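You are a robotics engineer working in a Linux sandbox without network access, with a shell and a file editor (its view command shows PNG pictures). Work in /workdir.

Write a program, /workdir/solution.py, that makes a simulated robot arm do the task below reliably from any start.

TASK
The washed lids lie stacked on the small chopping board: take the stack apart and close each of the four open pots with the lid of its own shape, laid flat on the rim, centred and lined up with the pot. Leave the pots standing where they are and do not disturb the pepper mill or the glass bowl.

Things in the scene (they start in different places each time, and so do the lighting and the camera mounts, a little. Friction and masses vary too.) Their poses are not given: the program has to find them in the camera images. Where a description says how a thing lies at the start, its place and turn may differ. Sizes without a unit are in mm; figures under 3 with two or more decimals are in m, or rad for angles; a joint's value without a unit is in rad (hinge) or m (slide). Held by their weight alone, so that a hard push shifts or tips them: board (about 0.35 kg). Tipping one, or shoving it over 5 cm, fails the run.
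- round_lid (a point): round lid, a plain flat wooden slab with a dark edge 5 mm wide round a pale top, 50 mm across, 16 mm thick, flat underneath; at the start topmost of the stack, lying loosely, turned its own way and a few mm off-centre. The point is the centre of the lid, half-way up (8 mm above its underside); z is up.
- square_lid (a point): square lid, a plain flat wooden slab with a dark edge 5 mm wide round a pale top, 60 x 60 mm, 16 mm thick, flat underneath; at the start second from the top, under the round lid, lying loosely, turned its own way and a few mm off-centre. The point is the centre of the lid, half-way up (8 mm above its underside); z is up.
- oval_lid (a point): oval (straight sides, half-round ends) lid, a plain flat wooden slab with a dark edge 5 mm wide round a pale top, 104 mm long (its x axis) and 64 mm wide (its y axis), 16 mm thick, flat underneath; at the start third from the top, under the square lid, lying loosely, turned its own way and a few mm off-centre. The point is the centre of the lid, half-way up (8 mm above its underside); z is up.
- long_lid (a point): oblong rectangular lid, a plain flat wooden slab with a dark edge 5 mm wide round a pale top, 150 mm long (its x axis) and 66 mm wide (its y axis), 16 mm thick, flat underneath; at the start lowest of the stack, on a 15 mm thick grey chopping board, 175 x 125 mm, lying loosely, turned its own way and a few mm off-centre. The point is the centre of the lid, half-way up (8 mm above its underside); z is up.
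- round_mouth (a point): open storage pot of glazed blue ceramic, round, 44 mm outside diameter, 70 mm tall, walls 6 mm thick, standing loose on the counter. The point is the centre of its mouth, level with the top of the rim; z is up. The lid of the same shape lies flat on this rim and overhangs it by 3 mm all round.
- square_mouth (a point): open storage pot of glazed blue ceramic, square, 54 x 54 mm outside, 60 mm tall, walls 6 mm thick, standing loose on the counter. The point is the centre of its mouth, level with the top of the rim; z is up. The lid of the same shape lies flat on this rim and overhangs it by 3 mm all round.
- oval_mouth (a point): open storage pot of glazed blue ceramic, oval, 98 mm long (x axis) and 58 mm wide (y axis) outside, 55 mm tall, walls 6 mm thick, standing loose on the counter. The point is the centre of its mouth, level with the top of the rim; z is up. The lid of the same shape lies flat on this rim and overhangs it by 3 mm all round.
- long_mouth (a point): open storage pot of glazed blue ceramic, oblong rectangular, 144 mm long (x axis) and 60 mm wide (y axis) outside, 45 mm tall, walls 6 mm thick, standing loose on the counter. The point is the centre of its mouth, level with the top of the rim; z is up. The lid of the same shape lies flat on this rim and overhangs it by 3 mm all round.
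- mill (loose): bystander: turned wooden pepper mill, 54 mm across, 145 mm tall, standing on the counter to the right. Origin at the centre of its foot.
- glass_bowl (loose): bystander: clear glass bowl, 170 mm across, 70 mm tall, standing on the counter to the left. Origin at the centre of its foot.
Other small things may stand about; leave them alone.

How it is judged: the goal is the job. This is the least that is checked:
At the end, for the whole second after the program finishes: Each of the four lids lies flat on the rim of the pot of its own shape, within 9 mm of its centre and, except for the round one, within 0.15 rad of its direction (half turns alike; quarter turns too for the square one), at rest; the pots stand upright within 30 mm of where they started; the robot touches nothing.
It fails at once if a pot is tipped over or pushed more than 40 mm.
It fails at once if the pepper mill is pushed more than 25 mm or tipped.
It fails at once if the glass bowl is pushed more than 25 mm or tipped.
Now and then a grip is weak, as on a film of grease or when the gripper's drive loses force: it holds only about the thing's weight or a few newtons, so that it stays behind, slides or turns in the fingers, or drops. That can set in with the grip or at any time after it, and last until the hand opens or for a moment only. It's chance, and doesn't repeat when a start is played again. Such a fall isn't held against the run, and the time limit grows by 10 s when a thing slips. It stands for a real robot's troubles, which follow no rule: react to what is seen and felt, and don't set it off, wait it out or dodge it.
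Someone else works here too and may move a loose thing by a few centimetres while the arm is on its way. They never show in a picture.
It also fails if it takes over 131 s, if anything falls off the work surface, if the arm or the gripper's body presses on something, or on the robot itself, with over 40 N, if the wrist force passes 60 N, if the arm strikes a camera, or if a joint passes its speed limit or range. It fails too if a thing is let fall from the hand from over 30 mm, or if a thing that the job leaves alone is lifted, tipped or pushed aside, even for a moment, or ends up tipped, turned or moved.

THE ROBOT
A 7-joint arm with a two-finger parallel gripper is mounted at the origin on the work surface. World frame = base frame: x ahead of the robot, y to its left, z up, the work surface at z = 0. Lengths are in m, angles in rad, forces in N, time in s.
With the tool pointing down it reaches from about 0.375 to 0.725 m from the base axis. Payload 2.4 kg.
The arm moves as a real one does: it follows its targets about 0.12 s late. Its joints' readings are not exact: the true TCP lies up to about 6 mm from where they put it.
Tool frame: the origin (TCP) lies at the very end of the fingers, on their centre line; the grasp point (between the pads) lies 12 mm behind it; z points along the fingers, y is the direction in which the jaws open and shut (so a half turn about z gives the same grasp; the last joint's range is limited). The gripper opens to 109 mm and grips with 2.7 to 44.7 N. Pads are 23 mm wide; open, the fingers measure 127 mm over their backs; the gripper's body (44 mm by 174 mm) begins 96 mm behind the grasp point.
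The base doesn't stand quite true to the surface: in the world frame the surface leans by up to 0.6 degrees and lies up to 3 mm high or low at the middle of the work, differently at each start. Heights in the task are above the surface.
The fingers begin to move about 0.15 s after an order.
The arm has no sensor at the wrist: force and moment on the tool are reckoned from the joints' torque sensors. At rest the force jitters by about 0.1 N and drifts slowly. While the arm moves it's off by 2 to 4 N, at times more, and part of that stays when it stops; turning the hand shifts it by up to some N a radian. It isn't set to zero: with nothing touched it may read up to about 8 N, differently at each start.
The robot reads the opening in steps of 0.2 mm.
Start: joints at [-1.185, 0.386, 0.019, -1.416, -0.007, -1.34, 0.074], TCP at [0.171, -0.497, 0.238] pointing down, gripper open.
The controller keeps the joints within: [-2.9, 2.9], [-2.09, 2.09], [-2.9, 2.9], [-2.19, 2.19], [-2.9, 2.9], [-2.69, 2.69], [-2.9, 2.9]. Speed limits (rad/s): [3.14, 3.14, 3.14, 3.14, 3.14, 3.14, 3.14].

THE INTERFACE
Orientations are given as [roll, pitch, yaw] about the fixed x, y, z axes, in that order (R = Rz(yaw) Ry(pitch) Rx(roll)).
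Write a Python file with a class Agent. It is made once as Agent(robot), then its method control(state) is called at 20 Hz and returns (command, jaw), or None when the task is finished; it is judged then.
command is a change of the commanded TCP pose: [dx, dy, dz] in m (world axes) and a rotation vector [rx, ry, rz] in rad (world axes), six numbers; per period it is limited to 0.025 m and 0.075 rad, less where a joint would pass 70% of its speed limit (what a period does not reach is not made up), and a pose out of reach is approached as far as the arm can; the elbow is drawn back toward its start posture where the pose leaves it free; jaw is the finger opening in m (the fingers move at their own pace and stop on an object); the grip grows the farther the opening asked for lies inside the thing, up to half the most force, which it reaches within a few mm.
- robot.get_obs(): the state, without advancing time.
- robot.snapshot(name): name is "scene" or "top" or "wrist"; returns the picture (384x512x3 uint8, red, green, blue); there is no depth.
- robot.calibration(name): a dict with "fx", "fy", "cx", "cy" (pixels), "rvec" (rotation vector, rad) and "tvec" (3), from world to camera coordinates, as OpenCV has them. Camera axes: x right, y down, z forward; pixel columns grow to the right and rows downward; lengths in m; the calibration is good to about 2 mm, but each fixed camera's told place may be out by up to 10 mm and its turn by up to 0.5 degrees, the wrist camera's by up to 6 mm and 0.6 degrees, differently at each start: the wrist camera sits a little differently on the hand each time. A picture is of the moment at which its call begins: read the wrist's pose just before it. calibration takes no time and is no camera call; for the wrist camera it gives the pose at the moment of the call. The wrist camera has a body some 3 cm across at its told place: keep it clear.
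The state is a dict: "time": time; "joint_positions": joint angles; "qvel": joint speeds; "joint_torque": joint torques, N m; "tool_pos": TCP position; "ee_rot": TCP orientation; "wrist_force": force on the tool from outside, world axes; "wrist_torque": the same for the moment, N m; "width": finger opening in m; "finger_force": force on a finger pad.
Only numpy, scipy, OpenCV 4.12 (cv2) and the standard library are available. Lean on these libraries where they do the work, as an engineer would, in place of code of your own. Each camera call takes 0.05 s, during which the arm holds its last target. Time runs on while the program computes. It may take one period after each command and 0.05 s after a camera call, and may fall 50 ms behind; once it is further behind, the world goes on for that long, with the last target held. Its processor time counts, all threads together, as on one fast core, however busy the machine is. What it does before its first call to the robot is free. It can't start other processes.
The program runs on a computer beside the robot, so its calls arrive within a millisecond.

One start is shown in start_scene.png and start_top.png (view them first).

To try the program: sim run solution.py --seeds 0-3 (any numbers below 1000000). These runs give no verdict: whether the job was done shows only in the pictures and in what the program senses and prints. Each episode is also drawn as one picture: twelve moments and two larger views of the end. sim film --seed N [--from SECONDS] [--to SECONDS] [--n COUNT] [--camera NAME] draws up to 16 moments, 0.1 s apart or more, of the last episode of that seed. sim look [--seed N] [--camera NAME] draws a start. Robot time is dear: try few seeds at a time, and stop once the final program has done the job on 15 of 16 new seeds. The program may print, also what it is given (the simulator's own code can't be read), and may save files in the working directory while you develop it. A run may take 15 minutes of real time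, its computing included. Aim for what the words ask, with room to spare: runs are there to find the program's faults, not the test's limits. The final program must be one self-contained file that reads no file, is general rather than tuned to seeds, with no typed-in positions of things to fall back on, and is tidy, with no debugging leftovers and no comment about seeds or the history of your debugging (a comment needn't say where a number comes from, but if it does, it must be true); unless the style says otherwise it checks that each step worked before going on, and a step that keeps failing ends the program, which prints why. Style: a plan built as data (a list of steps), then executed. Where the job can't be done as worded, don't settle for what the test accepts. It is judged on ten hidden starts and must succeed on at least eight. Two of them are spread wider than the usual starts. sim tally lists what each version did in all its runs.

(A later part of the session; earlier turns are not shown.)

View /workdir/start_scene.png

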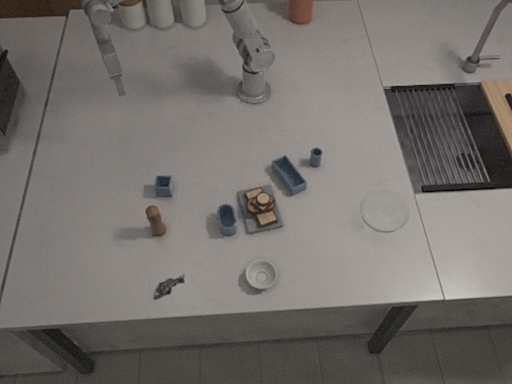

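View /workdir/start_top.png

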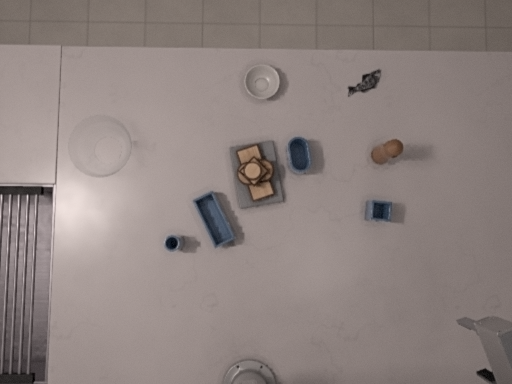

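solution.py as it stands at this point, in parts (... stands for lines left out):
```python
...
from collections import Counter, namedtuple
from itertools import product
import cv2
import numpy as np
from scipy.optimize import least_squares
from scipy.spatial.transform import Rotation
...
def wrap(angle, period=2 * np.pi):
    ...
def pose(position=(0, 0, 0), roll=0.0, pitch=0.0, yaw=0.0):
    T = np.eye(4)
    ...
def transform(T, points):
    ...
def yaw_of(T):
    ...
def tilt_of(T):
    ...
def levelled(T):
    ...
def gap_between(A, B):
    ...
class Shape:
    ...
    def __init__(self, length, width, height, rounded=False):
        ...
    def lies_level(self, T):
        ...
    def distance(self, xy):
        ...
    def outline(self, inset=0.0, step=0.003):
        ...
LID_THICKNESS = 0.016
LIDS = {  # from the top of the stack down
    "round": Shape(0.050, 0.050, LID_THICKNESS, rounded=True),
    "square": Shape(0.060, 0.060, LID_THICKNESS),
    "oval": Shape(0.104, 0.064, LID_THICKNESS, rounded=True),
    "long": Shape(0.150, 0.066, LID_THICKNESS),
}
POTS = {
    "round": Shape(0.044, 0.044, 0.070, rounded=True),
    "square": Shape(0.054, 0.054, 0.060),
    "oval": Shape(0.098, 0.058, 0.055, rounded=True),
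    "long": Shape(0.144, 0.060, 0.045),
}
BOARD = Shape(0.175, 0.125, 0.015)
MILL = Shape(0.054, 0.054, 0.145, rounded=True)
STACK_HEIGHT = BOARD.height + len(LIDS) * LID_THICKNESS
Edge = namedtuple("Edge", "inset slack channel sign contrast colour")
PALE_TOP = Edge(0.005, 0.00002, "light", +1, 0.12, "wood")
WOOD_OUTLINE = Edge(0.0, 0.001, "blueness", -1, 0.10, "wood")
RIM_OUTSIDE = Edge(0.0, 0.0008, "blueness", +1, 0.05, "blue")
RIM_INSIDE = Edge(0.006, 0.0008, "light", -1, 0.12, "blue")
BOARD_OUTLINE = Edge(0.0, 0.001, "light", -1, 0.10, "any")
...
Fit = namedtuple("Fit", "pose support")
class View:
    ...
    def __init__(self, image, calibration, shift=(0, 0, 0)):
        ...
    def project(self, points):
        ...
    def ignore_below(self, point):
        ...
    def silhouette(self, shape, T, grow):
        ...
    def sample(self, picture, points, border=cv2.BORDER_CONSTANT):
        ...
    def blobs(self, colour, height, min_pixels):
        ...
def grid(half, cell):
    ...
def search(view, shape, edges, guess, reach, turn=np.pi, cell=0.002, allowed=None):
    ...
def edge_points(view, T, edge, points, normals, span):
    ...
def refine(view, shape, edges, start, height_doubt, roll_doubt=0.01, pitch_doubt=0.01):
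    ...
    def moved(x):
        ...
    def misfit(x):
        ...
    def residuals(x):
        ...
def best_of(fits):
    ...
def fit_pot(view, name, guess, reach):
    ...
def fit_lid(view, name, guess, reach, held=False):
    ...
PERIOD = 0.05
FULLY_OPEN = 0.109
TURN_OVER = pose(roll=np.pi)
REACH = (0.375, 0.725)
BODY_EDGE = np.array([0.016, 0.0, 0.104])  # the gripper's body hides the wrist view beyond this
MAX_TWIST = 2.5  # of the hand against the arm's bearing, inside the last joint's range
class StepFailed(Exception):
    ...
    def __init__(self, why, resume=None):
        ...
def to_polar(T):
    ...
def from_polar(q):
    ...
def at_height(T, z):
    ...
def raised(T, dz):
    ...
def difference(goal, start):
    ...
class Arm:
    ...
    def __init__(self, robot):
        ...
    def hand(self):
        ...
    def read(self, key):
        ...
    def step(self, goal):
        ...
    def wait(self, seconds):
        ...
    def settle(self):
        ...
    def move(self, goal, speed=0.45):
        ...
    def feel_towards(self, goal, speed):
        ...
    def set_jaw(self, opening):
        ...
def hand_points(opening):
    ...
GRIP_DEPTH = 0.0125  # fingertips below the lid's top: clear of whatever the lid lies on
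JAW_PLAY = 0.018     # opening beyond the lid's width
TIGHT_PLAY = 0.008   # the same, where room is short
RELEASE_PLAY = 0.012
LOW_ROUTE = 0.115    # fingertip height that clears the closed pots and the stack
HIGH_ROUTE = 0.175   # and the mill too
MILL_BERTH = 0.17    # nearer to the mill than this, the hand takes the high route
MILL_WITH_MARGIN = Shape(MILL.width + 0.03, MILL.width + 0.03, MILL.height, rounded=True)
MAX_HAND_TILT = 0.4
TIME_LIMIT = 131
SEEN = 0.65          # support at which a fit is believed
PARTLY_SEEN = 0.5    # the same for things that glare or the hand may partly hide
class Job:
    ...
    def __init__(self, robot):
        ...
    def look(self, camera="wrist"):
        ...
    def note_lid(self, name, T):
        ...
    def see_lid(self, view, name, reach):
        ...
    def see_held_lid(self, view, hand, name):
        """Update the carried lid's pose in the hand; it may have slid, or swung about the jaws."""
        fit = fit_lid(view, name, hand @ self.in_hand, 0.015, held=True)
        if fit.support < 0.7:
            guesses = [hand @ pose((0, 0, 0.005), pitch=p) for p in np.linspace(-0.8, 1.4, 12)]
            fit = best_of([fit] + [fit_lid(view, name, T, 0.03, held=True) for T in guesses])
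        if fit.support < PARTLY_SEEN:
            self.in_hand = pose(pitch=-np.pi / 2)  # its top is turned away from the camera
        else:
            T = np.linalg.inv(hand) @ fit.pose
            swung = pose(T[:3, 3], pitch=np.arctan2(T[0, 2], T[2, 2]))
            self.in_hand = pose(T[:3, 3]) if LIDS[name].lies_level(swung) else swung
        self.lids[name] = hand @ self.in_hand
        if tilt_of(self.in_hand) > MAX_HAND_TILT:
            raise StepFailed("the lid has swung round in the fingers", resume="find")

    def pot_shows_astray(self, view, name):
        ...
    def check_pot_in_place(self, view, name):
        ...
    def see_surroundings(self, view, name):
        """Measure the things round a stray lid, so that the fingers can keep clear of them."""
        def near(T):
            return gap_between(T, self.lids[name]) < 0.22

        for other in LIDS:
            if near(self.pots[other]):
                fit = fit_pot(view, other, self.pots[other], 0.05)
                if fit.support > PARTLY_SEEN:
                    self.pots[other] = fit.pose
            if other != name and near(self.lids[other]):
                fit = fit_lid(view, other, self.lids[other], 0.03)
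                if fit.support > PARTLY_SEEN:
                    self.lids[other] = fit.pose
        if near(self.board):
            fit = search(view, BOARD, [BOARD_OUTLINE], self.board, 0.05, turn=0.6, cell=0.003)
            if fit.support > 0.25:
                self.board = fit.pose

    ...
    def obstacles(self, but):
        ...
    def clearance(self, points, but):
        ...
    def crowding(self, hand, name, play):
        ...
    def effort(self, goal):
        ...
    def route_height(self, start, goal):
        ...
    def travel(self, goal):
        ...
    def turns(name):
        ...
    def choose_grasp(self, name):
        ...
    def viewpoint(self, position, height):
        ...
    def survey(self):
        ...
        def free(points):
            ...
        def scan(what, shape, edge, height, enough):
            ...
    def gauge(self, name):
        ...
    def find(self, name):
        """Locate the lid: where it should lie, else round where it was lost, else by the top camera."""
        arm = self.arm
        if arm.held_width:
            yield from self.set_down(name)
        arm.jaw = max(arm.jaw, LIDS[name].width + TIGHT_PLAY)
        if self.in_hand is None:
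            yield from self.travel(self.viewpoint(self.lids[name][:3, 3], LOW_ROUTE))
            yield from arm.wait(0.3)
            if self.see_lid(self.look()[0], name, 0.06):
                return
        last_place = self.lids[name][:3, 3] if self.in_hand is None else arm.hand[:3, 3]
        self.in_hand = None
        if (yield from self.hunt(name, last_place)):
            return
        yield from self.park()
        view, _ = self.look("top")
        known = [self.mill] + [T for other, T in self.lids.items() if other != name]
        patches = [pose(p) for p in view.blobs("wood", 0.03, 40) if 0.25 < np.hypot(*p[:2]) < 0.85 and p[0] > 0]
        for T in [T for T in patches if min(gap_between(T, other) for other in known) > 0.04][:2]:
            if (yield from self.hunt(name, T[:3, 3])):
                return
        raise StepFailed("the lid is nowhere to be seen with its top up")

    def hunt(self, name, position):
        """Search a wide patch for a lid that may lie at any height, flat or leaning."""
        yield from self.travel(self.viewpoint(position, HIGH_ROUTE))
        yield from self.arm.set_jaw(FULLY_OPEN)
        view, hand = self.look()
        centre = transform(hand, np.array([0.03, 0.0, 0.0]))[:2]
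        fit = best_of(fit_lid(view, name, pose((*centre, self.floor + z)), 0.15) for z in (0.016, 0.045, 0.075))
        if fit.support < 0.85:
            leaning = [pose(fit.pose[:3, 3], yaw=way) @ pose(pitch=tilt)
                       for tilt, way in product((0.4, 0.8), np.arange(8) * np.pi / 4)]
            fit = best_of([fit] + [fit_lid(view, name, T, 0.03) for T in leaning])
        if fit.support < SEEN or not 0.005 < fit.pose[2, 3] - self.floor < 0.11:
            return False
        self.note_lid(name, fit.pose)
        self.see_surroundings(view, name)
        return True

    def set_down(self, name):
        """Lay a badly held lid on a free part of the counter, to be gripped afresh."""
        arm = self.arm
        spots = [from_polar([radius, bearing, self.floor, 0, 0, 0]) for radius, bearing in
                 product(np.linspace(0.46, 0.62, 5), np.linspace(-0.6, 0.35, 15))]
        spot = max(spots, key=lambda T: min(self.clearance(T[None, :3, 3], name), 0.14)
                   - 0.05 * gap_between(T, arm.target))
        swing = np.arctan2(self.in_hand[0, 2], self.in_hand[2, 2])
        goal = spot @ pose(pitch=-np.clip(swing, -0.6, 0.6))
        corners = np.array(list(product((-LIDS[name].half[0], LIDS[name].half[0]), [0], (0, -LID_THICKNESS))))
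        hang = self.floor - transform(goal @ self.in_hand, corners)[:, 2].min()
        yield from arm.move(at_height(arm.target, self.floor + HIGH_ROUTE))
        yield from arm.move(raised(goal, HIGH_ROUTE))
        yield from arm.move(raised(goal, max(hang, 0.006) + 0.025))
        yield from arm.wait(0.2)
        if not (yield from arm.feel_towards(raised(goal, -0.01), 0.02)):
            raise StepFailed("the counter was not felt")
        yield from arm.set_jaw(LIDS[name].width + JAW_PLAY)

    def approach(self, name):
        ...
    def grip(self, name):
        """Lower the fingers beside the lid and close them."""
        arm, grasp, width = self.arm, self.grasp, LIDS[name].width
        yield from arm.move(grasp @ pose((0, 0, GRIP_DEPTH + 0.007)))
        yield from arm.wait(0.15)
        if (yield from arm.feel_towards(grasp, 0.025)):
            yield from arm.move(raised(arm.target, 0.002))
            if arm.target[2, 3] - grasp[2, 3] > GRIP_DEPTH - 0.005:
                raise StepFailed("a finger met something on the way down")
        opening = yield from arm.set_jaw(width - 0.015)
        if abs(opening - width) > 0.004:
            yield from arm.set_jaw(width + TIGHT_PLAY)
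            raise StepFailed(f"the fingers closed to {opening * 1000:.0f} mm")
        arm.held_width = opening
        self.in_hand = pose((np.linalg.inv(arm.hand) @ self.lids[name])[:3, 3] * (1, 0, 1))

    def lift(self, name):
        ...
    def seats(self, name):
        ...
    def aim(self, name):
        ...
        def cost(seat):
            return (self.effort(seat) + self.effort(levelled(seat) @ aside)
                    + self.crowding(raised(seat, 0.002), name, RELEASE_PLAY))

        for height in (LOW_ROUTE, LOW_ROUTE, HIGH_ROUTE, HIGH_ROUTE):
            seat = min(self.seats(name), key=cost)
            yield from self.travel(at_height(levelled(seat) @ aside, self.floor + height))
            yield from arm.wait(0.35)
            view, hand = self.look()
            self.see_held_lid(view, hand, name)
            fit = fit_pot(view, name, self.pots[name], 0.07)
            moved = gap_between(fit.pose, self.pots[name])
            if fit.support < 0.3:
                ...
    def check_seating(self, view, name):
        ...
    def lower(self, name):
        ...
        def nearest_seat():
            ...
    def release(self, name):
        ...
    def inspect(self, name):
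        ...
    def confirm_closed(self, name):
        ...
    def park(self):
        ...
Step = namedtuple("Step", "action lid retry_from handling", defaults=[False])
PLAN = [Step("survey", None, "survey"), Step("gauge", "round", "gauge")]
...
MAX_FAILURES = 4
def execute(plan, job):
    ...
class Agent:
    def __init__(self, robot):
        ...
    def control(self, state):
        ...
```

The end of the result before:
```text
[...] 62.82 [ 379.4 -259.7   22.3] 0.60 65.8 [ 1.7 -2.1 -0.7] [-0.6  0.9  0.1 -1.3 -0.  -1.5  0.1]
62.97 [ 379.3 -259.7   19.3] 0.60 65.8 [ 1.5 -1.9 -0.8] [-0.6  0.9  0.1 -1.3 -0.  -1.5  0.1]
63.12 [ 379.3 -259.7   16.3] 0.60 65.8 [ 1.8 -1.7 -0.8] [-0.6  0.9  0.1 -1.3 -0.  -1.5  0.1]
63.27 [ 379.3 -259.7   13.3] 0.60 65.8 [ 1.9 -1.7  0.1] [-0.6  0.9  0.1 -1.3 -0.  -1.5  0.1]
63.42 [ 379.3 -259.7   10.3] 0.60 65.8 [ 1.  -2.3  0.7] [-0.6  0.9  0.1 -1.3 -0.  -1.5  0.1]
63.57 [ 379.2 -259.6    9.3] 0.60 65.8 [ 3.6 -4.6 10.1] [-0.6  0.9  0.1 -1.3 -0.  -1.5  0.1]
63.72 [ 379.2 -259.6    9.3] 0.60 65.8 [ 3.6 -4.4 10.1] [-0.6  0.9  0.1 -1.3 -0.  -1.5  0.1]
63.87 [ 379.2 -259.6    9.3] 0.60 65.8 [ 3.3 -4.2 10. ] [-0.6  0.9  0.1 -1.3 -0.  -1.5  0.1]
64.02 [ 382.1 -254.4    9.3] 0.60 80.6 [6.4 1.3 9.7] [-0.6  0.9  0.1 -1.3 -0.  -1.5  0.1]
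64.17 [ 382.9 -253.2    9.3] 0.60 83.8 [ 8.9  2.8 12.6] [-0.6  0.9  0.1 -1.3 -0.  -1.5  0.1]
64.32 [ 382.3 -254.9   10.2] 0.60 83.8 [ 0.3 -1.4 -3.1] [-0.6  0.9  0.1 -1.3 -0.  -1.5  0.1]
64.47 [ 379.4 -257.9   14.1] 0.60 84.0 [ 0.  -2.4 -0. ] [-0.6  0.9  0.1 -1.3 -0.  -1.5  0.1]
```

```bash
cd /workdir; python3 - <<'E'
s=open('solution.py').read()
def rep(a,b,n=1):
    global s
    assert s.count(a)==n,(a,s.count(a)); s=s.replace(a,b)
rep('''            fit = best_of([fit] + [fit_lid(view, name, T, 0.03, held=True) for T in guesses])
''','''            other = best_of(fit_lid(view, name, T, 0.03, held=True) for T in guesses)
            if other.support > fit.support + 0.12:
                fit = other
''')
rep('''            fit = best_of([fit] + [fit_lid(view, name, T, 0.03) for T in leaning])
''','''            other = best_of(fit_lid(view, name, T, 0.03) for T in leaning)
            if other.support > max(fit.support, 0.8):  # a steep lid's outline can mimic another lid
                fit = other
''')
rep('''        yield from arm.set_jaw(LIDS[name].width + JAW_PLAY)

    def approach''','''        yield from arm.move(raised(arm.target, 0.002))
        yield from arm.set_jaw(LIDS[name].width + JAW_PLAY)

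    def approach''')
rep('''        if self.in_hand is None:
            yield from self.travel(self.viewpoint(self.lids[name][:3, 3], LOW_ROUTE))
''','''        if self.in_hand is not None:
            self.in_hand = None
            self.lids[name] = at_height(levelled(arm.hand), self.floor + LID_THICKNESS)
        else:
            yield from self.travel(self.viewpoint(self.lids[name][:3, 3], LOW_ROUTE))
''')
rep('''        last_place = self.lids[name][:3, 3] if self.in_hand is None else arm.hand[:3, 3]
        self.in_hand = None
        if (yield from self.hunt(name, last_place)):
''','''        if (yield from self.hunt(name, self.lids[name][:3, 3])):
''')
rep('''            moved = gap_between(fit.pose, self.pots[name])
''','''            turned = wrap(yaw_of(fit.pose) - yaw_of(self.pots[name]), shape.period)
            moved = gap_between(fit.pose, self.pots[name]) + abs(turned) * (shape.length - shape.width) / 2
''')
rep("            if near(self.pots[other]):","            if other not in self.closed and near(self.pots[other]):")
open('solution.py','w').write(s)
E
awk 'length>112{print FILENAME": "FNR": "length}' solution.py; sed -n '245,900p' solution.py
```

```text
solution.py: 609: 116

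    def misfit(x):
        inverse = np.linalg.inv(moved(x))
        eye, seen = transform(inverse, view.origin), transform(inverse, targets)
        hit = eye + (seen - eye) * eye[2] / (eye[2] - seen[:, 2:])
        return (shape.distance(hit) + (insets + slacks * x[6:])[which]) / noise

    def residuals(x):
        r = misfit(x)
        return np.r_[np.sign(r) * np.sqrt(np.log1p(r ** 2)), x]

    x = np.zeros(6 + len(edges))
    for span in (0.004, 0.004, 0.003, 0.002):
        found = [edge_points(view, moved(x), edge, *outline, span)
                 for edge, outline in zip(edges, outlines)]
        targets = np.vstack(found)
        if len(targets) < 12:
            return Fit(start, 0.0)
        which = np.repeat(np.arange(len(edges)), [len(points) for points in found])
        x = least_squares(residuals, x, method="lm", max_nfev=70, ftol=1e-3).x
    return Fit(moved(x), np.sum(np.abs(misfit(x)) < 2) / sum(len(points) for points, _ in outlines))


def best_of(fits):
    return max(fits, key=lambda fit: fit.support)


def fit_pot(view, name, guess, reach):
    edges = [RIM_OUTSIDE, RIM_INSIDE]
    rough = search(view, POTS[name], edges, guess, reach, cell=0.0025)
    return refine(view, POTS[name], edges, rough.pose, height_doubt=0.004)


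def fit_lid(view, name, guess, reach, held=False):
    """The lid's pose from the outline of its pale top. Between the jaws it can't turn or roll."""
    rough = search(view, LIDS[name], [PALE_TOP], guess, reach, 0.0 if held else np.pi, cell=0.0025)
    return refine(view, LIDS[name], [PALE_TOP], rough.pose, height_doubt=0.015,
                  roll_doubt=0.005 if held else 0.15, pitch_doubt=0.15)


# ---------------------------------------------------------------- the arm

PERIOD = 0.05
FULLY_OPEN = 0.109
TURN_OVER = pose(roll=np.pi)
REACH = (0.375, 0.725)
BODY_EDGE = np.array([0.016, 0.0, 0.104])  # the gripper's body hides the wrist view beyond this
MAX_TWIST = 2.5  # of the hand against the arm's bearing, inside the last joint's range


class StepFailed(Exception):
    """A step did not work out. `resume` names the step to go on from, if not the usual one."""

    def __init__(self, why, resume=None):
        super().__init__(why)
        self.resume = resume


def to_polar(T):
    """A hand pose as radius, bearing, height, roll, pitch and twist against the bearing."""
    x, y, z = T[:3, 3]
    roll, pitch, yaw = Rotation.from_matrix(T[:3, :3]).as_euler("xyz")
    bearing = np.arctan2(y, x)
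    return np.array([np.hypot(x, y), bearing, z, roll, pitch, wrap(yaw - bearing)])


def from_polar(q):
    radius, bearing, z, roll, pitch, twist = q
    return pose((radius * np.cos(bearing), radius * np.sin(bearing), z), roll, pitch, bearing + twist)


def at_height(T, z):
    return pose((0, 0, z - T[2, 3])) @ T


def raised(T, dz):
    return pose((0, 0, dz)) @ T


def difference(goal, start):
    """The command that leads from one pose to another."""
    turn = Rotation.from_matrix(goal[:3, :3] @ start[:3, :3].T).as_rotvec()
    return np.r_[goal[:3, 3] - start[:3, 3], turn]


class Arm:
    """Motions, written as generators that yield one (command, jaw) for each control period."""

    def __init__(self, robot):
        self.robot = robot
        self.target = self.hand
        self.jaw = FULLY_OPEN
        self.held_width = None

    @property
    def hand(self):
        state = self.robot.get_obs()
        return pose(state["tool_pos"], *state["ee_rot"]) @ TURN_OVER

    def read(self, key):
        return np.array(self.robot.get_obs()[key])

    def step(self, goal):
        command, self.target = difference(goal, self.target), goal
        yield command, self.jaw
        if self.held_width and self.read("width") < self.held_width - 0.005:
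            self.held_width = None
            raise StepFailed("the lid slipped out of the fingers", resume="find")

    def wait(self, seconds):
        for _ in range(round(seconds / PERIOD)):
            yield from self.step(self.target)

    def settle(self):
        """Come to rest, and make up what the arm has fallen short of its target."""
        yield from self.wait(0.3)
        goal, self.target = self.target, self.hand
        if np.abs(difference(goal, self.target)).max() < 0.015:
            yield from self.step(goal)
            yield from self.wait(0.15)

    def move(self, goal, speed=0.45):
        """A smooth move that arcs round the base; it stops if the hand meets resistance."""
        a, b = to_polar(self.target), to_polar(goal)
        length = np.linalg.norm([b[0] - a[0], (b[1] - a[1]) * max(a[0], b[0]), b[2] - a[2]])
        turn = np.linalg.norm([*(b - a)[3:5], b[1] + b[5] - a[1] - a[5]])
        acceleration = 1.0 if self.held_width else 1.8
        duration = max(1.5 * length / speed, 1.5 * turn / 1.35, np.sqrt(6 * length / acceleration))
        calm = self.read("wrist_force")
        for u in np.linspace(0, 1, 1 + int(np.ceil(duration / PERIOD)))[1:]:
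            yield from self.step(from_polar(a + (b - a) * u * u * (3 - 2 * u)))
            if np.linalg.norm(self.read("wrist_force") - calm) > 18:
                yield from self.step(raised(self.hand, 0.002))
                raise StepFailed("the hand ran into something")

    def feel_towards(self, goal, speed):
        """Creep to `goal`, keeping the hand's attitude. Returns True if stopped by a touch."""
        start = self.target
        way = goal[:3, 3] - start[:3, 3]
        count = max(1, int(np.ceil(np.linalg.norm(way) / (speed * PERIOD))))
        forces = [self.read("wrist_force")[2]]
        for k in range(1, count + 5):
            yield from self.step(pose(way * min(k / count, 1)) @ start)
            forces.append(self.read("wrist_force")[2])
            if forces[-1] - min(forces[-5:]) > 4.5 or forces[-1] - forces[0] > 9:
                yield from self.step(at_height(self.target, self.hand[2, 3]))
                yield from self.wait(0.15)
                return True
        return False

    def set_jaw(self, opening):
        """Order an opening and wait until the fingers have stopped."""
        self.jaw, self.held_width = opening, None
        yield from self.wait(0.25)
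        for _ in range(25):
            before = self.read("width")
            yield from self.wait(PERIOD)
            if abs(self.read("width") - before) < 0.0005:
                break
        return float(self.read("width"))


def hand_points(opening):
    """Sample points, in the hand's frame, of the undersides of the fingers and of the body."""
    fingers = [(x, side * (opening / 2 + y), z) for x, side, y, z in
               product((-0.012, 0, 0.012), (-1, 1), (0, 0.009), (0, 0.02, 0.05))]
    body = list(product((-0.022, 0.022), np.linspace(-0.087, 0.087, 9), (0.097,)))
    return np.array(fingers + body + [(0.095, 0.023, 0.16)])


# ---------------------------------------------------------------- the steps

GRIP_DEPTH = 0.0125  # fingertips below the lid's top: clear of whatever the lid lies on
JAW_PLAY = 0.018     # opening beyond the lid's width
TIGHT_PLAY = 0.008   # the same, where room is short
RELEASE_PLAY = 0.012
LOW_ROUTE = 0.115    # fingertip height that clears the closed pots and the stack
HIGH_ROUTE = 0.175   # and the mill too
MILL_BERTH = 0.17    # nearer to the mill than this, the hand takes the high route
MILL_WITH_MARGIN = Shape(MILL.width + 0.03, MILL.width + 0.03, MILL.height, rounded=True)
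MAX_HAND_TILT = 0.4
TIME_LIMIT = 131
SEEN = 0.65          # support at which a fit is believed
PARTLY_SEEN = 0.5    # the same for things that glare or the hand may partly hide


class Job:
    """What is known of the scene, and the steps that the plan is made of."""

    def __init__(self, robot):
        self.robot = robot
        self.arm = Arm(robot)
        self.pots, self.lids = {}, {}
        self.board = self.mill = None
        self.floor = 0.0
        self.camera_shift = np.zeros(3)  # of the wrist camera, in the hand's frame
        self.in_hand = None              # the carried lid's pose in the hand's frame
        self.grasp = None                # the hand's pose for the coming grip
        self.closed = set()              # pots whose lid is on
        self.doubted = set()             # pots that seemed to have moved
        self.steady = set()              # those of them that turned out not to have

    # ---- looking

    def look(self, camera="wrist"):
        """A view, and the hand's pose at that moment."""
        hand, calibration = self.arm.hand, self.robot.calibration(camera)
        image = self.robot.snapshot(camera)
        if camera != "wrist":
            return View(image, calibration), hand
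        view = View(image, calibration, hand[:3, :3] @ self.camera_shift)
        view.ignore_below(transform(hand, BODY_EDGE))
        return view, hand

    def note_lid(self, name, T):
        self.lids[name] = levelled(T) if LIDS[name].lies_level(T) else T

    def see_lid(self, view, name, reach):
        """Update the lid's pose if it shows near where it is thought to be."""
        fit = fit_lid(view, name, self.lids[name], reach)
        if fit.support >= SEEN:
            self.note_lid(name, fit.pose)
        return fit.support >= SEEN

    def see_held_lid(self, view, hand, name):
        """Update the carried lid's pose in the hand; it may have slid, or swung about the jaws."""
        fit = fit_lid(view, name, hand @ self.in_hand, 0.015, held=True)
        if fit.support < 0.7:
            guesses = [hand @ pose((0, 0, 0.005), pitch=p) for p in np.linspace(-0.8, 1.4, 12)]
            other = best_of(fit_lid(view, name, T, 0.03, held=True) for T in guesses)
            if other.support > fit.support + 0.12:
                fit = other
        if fit.support < PARTLY_SEEN:
            self.in_hand = pose(pitch=-np.pi / 2)  # its top is turned away from the camera
        else:
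            T = np.linalg.inv(hand) @ fit.pose
            swung = pose(T[:3, 3], pitch=np.arctan2(T[0, 2], T[2, 2]))
            self.in_hand = pose(T[:3, 3]) if LIDS[name].lies_level(swung) else swung
        self.lids[name] = hand @ self.in_hand
        if tilt_of(self.in_hand) > MAX_HAND_TILT:
            raise StepFailed("the lid has swung round in the fingers", resume="find")

    def pot_shows_astray(self, view, name):
        """Whether blue shows beside the lid where no pot should be, as when its pot has been moved."""
        beside = view.silhouette(LIDS[name], self.lids[name], 0.02)
        beside &= ~view.silhouette(LIDS[name], self.lids[name], 0.001)
        for other, T in self.pots.items():
            if gap_between(T, self.pots[name]) < 0.25:
                beside &= ~view.silhouette(POTS[other], T, 0.004 if other == name else 0.025)
        blue = (view.channels["blueness"] > 0.12) & (view.channels["light"] > np.log(35))
        solid = cv2.erode((beside & blue).astype(np.uint8), np.ones((3, 3)))
        return np.count_nonzero(solid) > 30

    def check_pot_in_place(self, view, name):
        """Fail if the pot seems moved, unless a second sight of the rim has already disproved that."""
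        if name not in self.steady and self.pot_shows_astray(view, name):
            self.doubted.add(name)
            raise StepFailed("the pot is no longer where it was seen")

    def see_surroundings(self, view, name):
        """Measure the things round a stray lid, so that the fingers can keep clear of them."""
        def near(T):
            return gap_between(T, self.lids[name]) < 0.22

        for other in LIDS:
            if other not in self.closed and near(self.pots[other]):
                fit = fit_pot(view, other, self.pots[other], 0.05)
                if fit.support > PARTLY_SEEN:
                    self.pots[other] = fit.pose
            if other != name and near(self.lids[other]):
                fit = fit_lid(view, other, self.lids[other], 0.03)
                if fit.support > PARTLY_SEEN:
                    self.lids[other] = fit.pose
        if near(self.board):
            fit = search(view, BOARD, [BOARD_OUTLINE], self.board, 0.05, turn=0.6, cell=0.003)
            if fit.support > 0.25:
                self.board = fit.pose

    # ---- choosing poses and routes

    def obstacles(self, but):
        things = [(BOARD, self.board), (MILL_WITH_MARGIN, raised(self.mill, 0.005))]
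        things += [(POTS[name], T) for name, T in self.pots.items()]
        return things + [(LIDS[name], T) for name, T in self.lids.items() if name != but]

    def clearance(self, points, but):
        """Least sideways distance of the points from the things that reach up to them."""
        least = np.inf
        for shape, T in self.obstacles(but):
            local = transform(np.linalg.inv(T), points)
            least = np.min(shape.distance(local[local[:, 2] < 0.001]), initial=least)
        return least

    def crowding(self, hand, name, play):
        """A cost for the open hand's coming too close to anything but the lid."""
        room = self.clearance(transform(hand, hand_points(LIDS[name].width + play)), name)
        return 1500 * max(0, 0.008 - room)

    def effort(self, goal):
        """How awkward a hand pose is to get to from here."""
        radius, _, _, _, _, twist = to_polar(goal)
        wrist = np.linalg.norm(transform(goal, np.array([0, 0, 0.25]))[:2])
        beyond = max(0, REACH[0] - min(radius, wrist), max(radius, wrist) - REACH[1])
        return (abs(twist - to_polar(self.arm.target)[5]) + 0.6 * abs(twist) + 100 * beyond
                + 100 * (abs(twist) > MAX_TWIST))

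    def route_height(self, start, goal):
        path = np.linspace(to_polar(start), to_polar(goal), 20)
        by_mill = min(gap_between(from_polar(q), self.mill) for q in path) < MILL_BERTH
        return self.floor + (HIGH_ROUTE if by_mill else LOW_ROUTE)

    def travel(self, goal):
        """Rise to a safe height and cross to a point above `goal`, or to `goal` if that is higher."""
        arm = self.arm
        height = self.route_height(arm.target, goal)
        if arm.target[2, 3] < height - 0.005:
            yield from arm.move(at_height(arm.target, height))
        yield from arm.move(at_height(goal, max(height, goal[2, 3])))

    @staticmethod
    def turns(name):
        """The turns about its own axis that leave a lid looking the same."""
        step = np.pi / 12 if LIDS[name].circular else LIDS[name].period
        return [pose(yaw=yaw) for yaw in np.arange(0, 2 * np.pi - 1e-6, step)]

    def choose_grasp(self, name):
        """The hand's pose and opening: central and unhindered where that can be had."""
        shape = LIDS[name]
        slides = [x for x in np.arange(-3, 4) * 0.015 if abs(x) < (shape.length - shape.width) / 2 + 0.004]
        options = []
        for turn, slide, play in product(self.turns(name), slides, (JAW_PLAY, TIGHT_PLAY)):
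            T = self.lids[name] @ turn @ pose((slide, 0, -GRIP_DEPTH))
            cost = self.effort(T) + self.crowding(T, name, play) + 200 * (abs(slide) + JAW_PLAY - play)
< truncated lines 335-362 >
...        self.pots[name] = scan(f"the {name} pot", POTS[name], RIM_OUTSIDE, POTS[name].height, 0.3)
        base = scan("the stack", LIDS["long"], WOOD_OUTLINE, BOARD.height + LID_THICKNESS, 0.25)
        self.board = at_height(base, BOARD.height)
        self.lids = {name: at_height(base, STACK_HEIGHT - k * LID_THICKNESS) for k, name in enumerate(LIDS)}
        others = [pose(p) for p in view.blobs("wood", MILL.height / 2, 80) if 0.15 < p[0] < 0.9 and -0.7 < p[1] < 0]
        others = [T for T in others if gap_between(T, base) > 0.07]
        if not others:
            raise StepFailed("the top camera does not show the pepper mill")
        self.mill = at_height(others[0], MILL.height)
        yield from self.arm.wait(PERIOD)

    def gauge(self, name):
        """Look at the top lid with the hand turned two ways, then touch it. This gives the wrist
        camera's true place on the hand and the counter's height."""
        arm, sights = self.arm, []
        self.camera_shift = np.zeros(3)
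        arm.jaw = FULLY_OPEN
        for twist in (-0.7, 0.7):
            radius, bearing = to_polar(self.lids[name])[:2]
            yield from self.travel(from_polar([radius, bearing, LOW_ROUTE, 0, 0, twist]))
            yield from arm.settle()
            view, hand = self.look()
            if not self.see_lid(view, name, 0.08):
                yield from self.hunt(name, self.lids[name][:3, 3])
                raise StepFailed("the top lid is not where it was expected")
            sights.append((hand[:3, :3], self.lids[name][:3, 3]))
        (R1, p1), (R2, p2) = sights
        shift = np.r_[np.linalg.solve((R1 - R2)[:2, :2], (p2 - p1)[:2]), 0]
        if np.linalg.norm(shift) > 0.011:
            raise StepFailed("the stack moved between the two looks")
        top = pose(p2 + R2 @ shift, yaw=yaw_of(hand))
        arm.jaw = 0.0
        yield from arm.move(raised(top, 0.014))
        yield from arm.set_jaw(0.0)
        touched = yield from arm.feel_towards(raised(top, -0.014), 0.012)
        height = arm.hand[2, 3]
        yield from arm.move(raised(arm.target, 0.015))
        if not touched or abs(height - top[2, 3]) > 0.010:
            raise StepFailed("the top lid was not felt where it was seen")
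        shift[2] = height - top[2, 3]
        self.camera_shift, self.floor = shift, height - STACK_HEIGHT
        if self.floor < -0.010:  # the lid has been shoved down to a lower level of the stack
            self.floor = wrap(self.floor, LID_THICKNESS)
        for k, lid in enumerate(LIDS):
            self.lids[lid][:3, 3] = *top[:2, 3], self.floor + STACK_HEIGHT - k * LID_THICKNESS
        self.pots = {pot: at_height(T, self.floor + POTS[pot].height) for pot, T in self.pots.items()}
        self.board, self.mill = raised(self.board, self.floor), raised(self.mill, self.floor)

    def find(self, name):
        """Locate the lid: where it should lie, else round where it was lost, else by the top camera."""
        arm = self.arm
        if arm.held_width:
            yield from self.set_down(name)
        arm.jaw = max(arm.jaw, LIDS[name].width + TIGHT_PLAY)
        if self.in_hand is not None:
            self.in_hand = None
            self.lids[name] = at_height(levelled(arm.hand), self.floor + LID_THICKNESS)
        else:
            yield from self.travel(self.viewpoint(self.lids[name][:3, 3], LOW_ROUTE))
            yield from arm.wait(0.3)
            if self.see_lid(self.look()[0], name, 0.06):
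                return
        if (yield from self.hunt(name, self.lids[name][:3, 3])):
            return
        yield from self.park()
        view, _ = self.look("top")
        known = [self.mill] + [T for other, T in self.lids.items() if other != name]
        patches = [pose(p) for p in view.blobs("wood", 0.03, 40) if 0.25 < np.hypot(*p[:2]) < 0.85 and p[0] > 0]
        for T in [T for T in patches if min(gap_between(T, other) for other in known) > 0.04][:2]:
            if (yield from self.hunt(name, T[:3, 3])):
                return
        raise StepFailed("the lid is nowhere to be seen with its top up")

    def hunt(self, name, position):
        """Search a wide patch for a lid that may lie at any height, flat or leaning."""
        yield from self.travel(self.viewpoint(position, HIGH_ROUTE))
        yield from self.arm.set_jaw(FULLY_OPEN)
        view, hand = self.look()
        centre = transform(hand, np.array([0.03, 0.0, 0.0]))[:2]
        fit = best_of(fit_lid(view, name, pose((*centre, self.floor + z)), 0.15) for z in (0.016, 0.045, 0.075))
        if fit.support < 0.85:
            leaning = [pose(fit.pose[:3, 3], yaw=way) @ pose(pitch=tilt)
                       for tilt, way in product((0.4, 0.8), np.arange(8) * np.pi / 4)]
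            other = best_of(fit_lid(view, name, T, 0.03) for T in leaning)
            if other.support > max(fit.support, 0.8):  # a steep lid's outline can mimic another lid
                fit = other
        if fit.support < SEEN or not 0.005 < fit.pose[2, 3] - self.floor < 0.11:
            return False
        self.note_lid(name, fit.pose)
        self.see_surroundings(view, name)
        return True

    def set_down(self, name):
        """Lay a badly held lid on a free part of the counter, to be gripped afresh."""
        arm = self.arm
        spots = [from_polar([radius, bearing, self.floor, 0, 0, 0]) for radius, bearing in
                 product(np.linspace(0.46, 0.62, 5), np.linspace(-0.6, 0.35, 15))]
        spot = max(spots, key=lambda T: min(self.clearance(T[None, :3, 3], name), 0.14)
                   - 0.05 * gap_between(T, arm.target))
        swing = np.arctan2(self.in_hand[0, 2], self.in_hand[2, 2])
        goal = spot @ pose(pitch=-np.clip(swing, -0.6, 0.6))
        corners = np.array(list(product((-LIDS[name].half[0], LIDS[name].half[0]), [0], (0, -LID_THICKNESS))))
        hang = self.floor - transform(goal @ self.in_hand, corners)[:, 2].min()
        yield from arm.move(at_height(arm.target, self.floor + HIGH_ROUTE))
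        yield from arm.move(raised(goal, HIGH_ROUTE))
        yield from arm.move(raised(goal, max(hang, 0.006) + 0.025))
        yield from arm.wait(0.2)
        if not (yield from arm.feel_towards(raised(goal, -0.01), 0.02)):
            raise StepFailed("the counter was not felt")
        yield from arm.move(raised(arm.target, 0.002))
        yield from arm.set_jaw(LIDS[name].width + JAW_PLAY)

    def approach(self, name):
        """Bring the open fingers just above the lid, looking again in case it has been moved."""
        arm = self.arm
        grasp, opening = self.choose_grasp(name)
        arm.jaw = opening
        yield from self.travel(grasp @ pose((0, 0, 0.035)))
        for _ in range(3):
            yield from arm.move(grasp @ pose((0, 0, GRIP_DEPTH + 0.015)))
            yield from arm.settle()
            if not self.see_lid(self.look()[0], name, 0.05):
                raise StepFailed("the lid is not under the hand")
            before, (grasp, arm.jaw) = grasp, self.choose_grasp(name)
            if gap_between(before, grasp) < 0.005 and np.abs(difference(before, grasp)[3:]).max() < 0.15:
                self.grasp = grasp
                return
            yield from self.travel(grasp @ pose((0, 0, 0.035)))
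        raise StepFailed("the lid does not keep still")

    def grip(self, name):
        """Lower the fingers beside the lid and close them."""
        arm, grasp, width = self.arm, self.grasp, LIDS[name].width
        yield from arm.move(grasp @ pose((0, 0, GRIP_DEPTH + 0.007)))
        yield from arm.wait(0.15)
        if (yield from arm.feel_towards(grasp, 0.025)):
            yield from arm.move(raised(arm.target, 0.002))
            if arm.target[2, 3] - grasp[2, 3] > GRIP_DEPTH - 0.005:
                raise StepFailed("a finger met something on the way down")
        opening = yield from arm.set_jaw(width - 0.015)
        if abs(opening - width) > 0.004:
            yield from arm.set_jaw(width + TIGHT_PLAY)
            raise StepFailed(f"the fingers closed to {opening * 1000:.0f} mm")
        arm.held_width = opening
        self.in_hand = pose((np.linalg.inv(arm.hand) @ self.lids[name])[:3, 3] * (1, 0, 1))

    def lift(self, name):
        """Lift the lid a little, see that it has come along, then raise it."""
        arm = self.arm
        yield from arm.move(raised(arm.target, 0.02), speed=0.06)
        yield from arm.move(at_height(levelled(arm.target), max(self.floor + LOW_ROUTE, arm.target[2, 3])))
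        yield from arm.wait(0.2)
        self.see_held_lid(*self.look(), name)

    def seats(self, name):
        """The hand poses that lay the carried lid on its pot."""
        on_rim = raised(levelled(self.pots[name]), LID_THICKNESS)
        return [on_rim @ turn @ np.linalg.inv(self.in_hand) for turn in self.turns(name)]

    def aim(self, name):
        """Carry the lid to beside its pot, where one picture shows both the lid and the whole rim."""
        arm, shape = self.arm, LIDS[name]
        aside = pose((-0.06, -0.01, 0) if shape.length == shape.width else (-0.045, -0.09, 0))

        def cost(seat):
            return (self.effort(seat) + self.effort(levelled(seat) @ aside)
                    + self.crowding(raised(seat, 0.002), name, RELEASE_PLAY))

        for height in (LOW_ROUTE, LOW_ROUTE, HIGH_ROUTE, HIGH_ROUTE):
            seat = min(self.seats(name), key=cost)
            yield from self.travel(at_height(levelled(seat) @ aside, self.floor + height))
            yield from arm.wait(0.35)
            view, hand = self.look()
            self.see_held_lid(view, hand, name)
            fit = fit_pot(view, name, self.pots[name], 0.07)
            turned = wrap(yaw_of(fit.pose) - yaw_of(self.pots[name]), shape.period)
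            moved = gap_between(fit.pose, self.pots[name]) + abs(turned) * (shape.length - shape.width) / 2
            if fit.support < 0.3:
                continue
            if name in self.doubted and moved < 0.004:
                self.steady.add(name)
            self.doubted.discard(name)
            if fit.support >= PARTLY_SEEN and moved < 0.03:
                self.pots[name] = fit.pose
                return
            self.pots[name] = at_height(fit.pose, self.floor + POTS[name].height)
        raise StepFailed("the pot's rim is not in sight")

    def check_seating(self, view, name):
        """Fail unless the lid is flat, centred and lined up on its pot."""
        lid, pot, shape = self.lids[name], self.pots[name], LIDS[name]
        if gap_between(lid, pot) > 0.004:
            raise StepFailed(f"the lid is {gap_between(lid, pot) * 1000:.0f} mm off centre")
        if not shape.lies_level(lid):
            raise StepFailed("the lid is not flat")
        if not shape.circular and abs(wrap(yaw_of(lid) - yaw_of(pot), shape.period)) > 0.06:
            raise StepFailed("the lid is not lined up")
        if abs(lid[2, 3] - LID_THICKNESS - pot[2, 3]) > 0.012:
            raise StepFailed("the lid is not at the height of the rim")
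        self.check_pot_in_place(view, name)

    def lower(self, name):
        """Bring the lid over the rim and lower it until the rim is felt."""
        arm = self.arm

        def nearest_seat():
            return min(self.seats(name), key=lambda T: np.linalg.norm(difference(T, arm.target)[3:]))

        yield from self.travel(nearest_seat())
        yield from arm.move(raised(nearest_seat(), 0.02))
        yield from arm.settle()
        view, hand = self.look()
        self.see_held_lid(view, hand, name)
        self.check_pot_in_place(view, name)
        seat, depth = nearest_seat(), self.in_hand[2, 3]
        yield from arm.move(raised(seat, 0.012))
        yield from arm.wait(0.15)
        touched = yield from arm.feel_towards(raised(seat, -0.010), 0.014)
        view, hand = self.look()
        self.see_held_lid(view, hand, name)
        pushed_up = self.in_hand[2, 3] > depth + 0.004  # in a weak grip the rim is seen, not felt
        if not (touched or pushed_up):
            raise StepFailed("the rim was not felt")
        self.check_seating(view, name)

    def release(self, name):
        """Let go, draw the fingers up and see that the lid lies as it should."""
        arm = self.arm
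        yield from arm.set_jaw(LIDS[name].width + RELEASE_PLAY)
        self.in_hand = None
        yield from arm.move(arm.target @ pose((0, 0, 0.04)), speed=0.12)
        yield from self.confirm_closed(name)

    def inspect(self, name):
        """Go back to a closed pot and see that nothing has disturbed it since."""
        if self.arm.read("time") > TIME_LIMIT - 8:
            print(f"No time is left to look at the {name} pot again.")
            return
        self.closed.remove(name)
        yield from self.travel(self.viewpoint(self.lids[name][:3, 3], LOW_ROUTE))
        yield from self.confirm_closed(name)

    def confirm_closed(self, name):
        yield from self.arm.wait(0.3)
        view, _ = self.look()
        if not self.see_lid(view, name, 0.03):
            raise StepFailed("the lid is not on its pot")
        self.check_seating(view, name)
        self.closed.add(name)

    def park(self):
        """Withdraw to the side, out of the top camera's way."""
        yield from self.travel(from_polar([0.45, -1.2, self.floor + HIGH_ROUTE, 0, 0, 0]))
        yield from self.arm.wait(0.3)


# ---------------------------------------------------------------- the plan

# `action` is a method of Job. When it fails, the plan goes back to the lid's step `retry_from`.
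# Steps marked `handling` are passed over while that lid is on its pot.
Step = namedtuple("Step", "action lid retry_from handling", defaults=[False])
PLAN = [Step("survey", None, "survey"), Step("gauge", "round", "gauge")]
PLAN += [Step(action, lid, retry_from, handling=True) for lid in LIDS for action, retry_from in (
    ("find", "find"),
    ("approach", "find"),
    ("grip", "find"),
    ("lift", "find"),
    ("aim", "aim"),
    ("lower", "aim"),
    ("release", "find"),
)]
PLAN += [Step("inspect", lid, "find") for lid in reversed(LIDS)]
MAX_FAILURES = 4


def execute(plan, job):
    """Run the steps in order, going back after a failure; a step that keeps failing ends the run."""
    index_of = {(step.action, step.lid): i for i, step in enumerate(plan)}
    failures, i = Counter(), 0
    while i < len(plan):
        step = plan[i]
        try:
            if not (step.handling and step.lid in job.closed):
                yield from getattr(job, step.action)(*([step.lid] if step.lid else []))
            i += 1
        except StepFailed as failure:
            failures[i] += 1
            print(f"{job.arm.read('time'):.1f} s: {step.action} {step.lid or ''} failed: {failure}")
            if failures[i] >= MAX_FAILURES:
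                print(f"Giving up: this step has failed {MAX_FAILURES} times.")
                return
            i = index_of[failure.resume or step.retry_from, step.lid]
    print("All four pots are closed.")


class Agent:
```

```bash
cd /workdir; python3 - <<'E'
s=open('solution.py').read()
def rep(a,b,n=1):
    global s
    assert s.count(a)==n,(a,s.count(a)); s=s.replace(a,b)
rep("np.linalg.norm(shift) > 0.011","np.linalg.norm(shift) > 0.014")
rep("abs(height - top[2, 3]) > 0.010","abs(height - top[2, 3]) > 0.012")
rep('''> TIME_LIMIT - 8:
            print(f"No time is left to look at the {name} pot again.")''','''> TIME_LIMIT - 20:
            print(f"Too little time is left to inspect the {name} pot again.")''')
rep("# its top is turned away from the camera","# unseen, so taken to face away from the camera")
rep('''        others = [pose(p) for p in view.blobs("wood", MILL.height / 2, 80) if 0.15 < p[0] < 0.9 and -0.7 < p[1] < 0]
        others = [T for T in others if gap_between(T, base) > 0.07]
''','''        wood = view.blobs("wood", MILL.height / 2, 80)
        on_the_right = [pose(p) for p in wood if 0.15 < p[0] < 0.9 and -0.7 < p[1] < 0]
        others = [T for T in on_the_right if gap_between(T, base) > 0.07]
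''')
rep('''"""Lift the lid a little, see that it has come along, then raise it."""''','''"""Ease the lid off what it lies on, raise it and see how it sits in the fingers."""''')
rep('''    def confirm_closed(self, name):
''','''    def confirm_closed(self, name):
        """Count the pot as closed if the lid is seen lying properly on it."""
''')
open('solution.py','w').write(s)
E
python3 -m pyflakes solution.py 2>/dev/null; sim run solution.py --seeds 100-107
```

```text
seed 100: ran (65.36 s, 0.86 s of it while the program computed)
  peaks (forces smoothed over 0.04 s; joint_speed as a share of its limit): {'wrist_N': 11.32, 'joint_speed': 0.41}
  printed:
    All four pots are closed.
seed 101: ran (66.26 s, 0.86 s of it while the program computed)
  peaks (forces smoothed over 0.04 s; joint_speed as a share of its limit): {'wrist_N': 8.57, 'joint_speed': 0.41}
  printed:
    All four pots are closed.
seed 102: ran (66.49 s, 0.89 s of it while the program computed)
  peaks (forces smoothed over 0.04 s; joint_speed as a share of its limit): {'wrist_N': 9.75, 'joint_speed': 0.62}
  printed:
    All four pots are closed.
seed 103: ran (68.15 s, 0.85 s of it while the program computed)
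  peaks (forces smoothed over 0.04 s; joint_speed as a share of its limit): {'wrist_N': 11.11, 'joint_speed': 0.4}
  printed:
    All four pots are closed.
seed 104: ran (68.68 s, 0.82 s of it while the program computed)
  peaks (forces smoothed over 0.04 s; joint_speed as a share of its limit): {'wrist_N': 12.53, 'joint_speed': 0.41}
  printed:
    All four pots are closed.
seed 105: ran (73.88 s, 1.12 s of it while the program computed)
  peaks (forces smoothed over 0.04 s; joint_speed as a share of its limit): {'wrist_N': 8.72, 'joint_speed': 0.41}
  printed:
    26.9 s: lift square failed: the lid slipped out of the fingers
    All four pots are closed.
seed 106: ran (67.16 s, 0.86 s of it while the program computed)
  peaks (forces smoothed over 0.04 s; joint_speed as a share of its limit): {'wrist_N': 8.72, 'joint_speed': 0.39}
  printed:
    All four pots are closed.
seed 107: ran (80.47 s, 0.87 s of it while the program computed)
  peaks (forces smoothed over 0.04 s; joint_speed as a share of its limit): {'wrist_N': 9.54, 'joint_speed': 0.42}
  printed:
    63.7 s: inspect round failed: the lid is 4 mm off centre
    All four pots are closed.
seed 100 drawn, picture: /workdir/pics/film_28_100.png
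seed 101 drawn, picture: /workdir/pics/film_28_101.png
seed 102 drawn, picture: /workdir/pics/film_28_102.png
seed 103 drawn, picture: /workdir/pics/film_28_103.png
seed 104 drawn, picture: /workdir/pics/film_28_104.png
seed 105 drawn, picture: /workdir/pics/film_28_105.png
seed 106 drawn, picture: /workdir/pics/film_28_106.png
seed 107 drawn, picture: /workdir/pics/film_28_107.png
8 run
```

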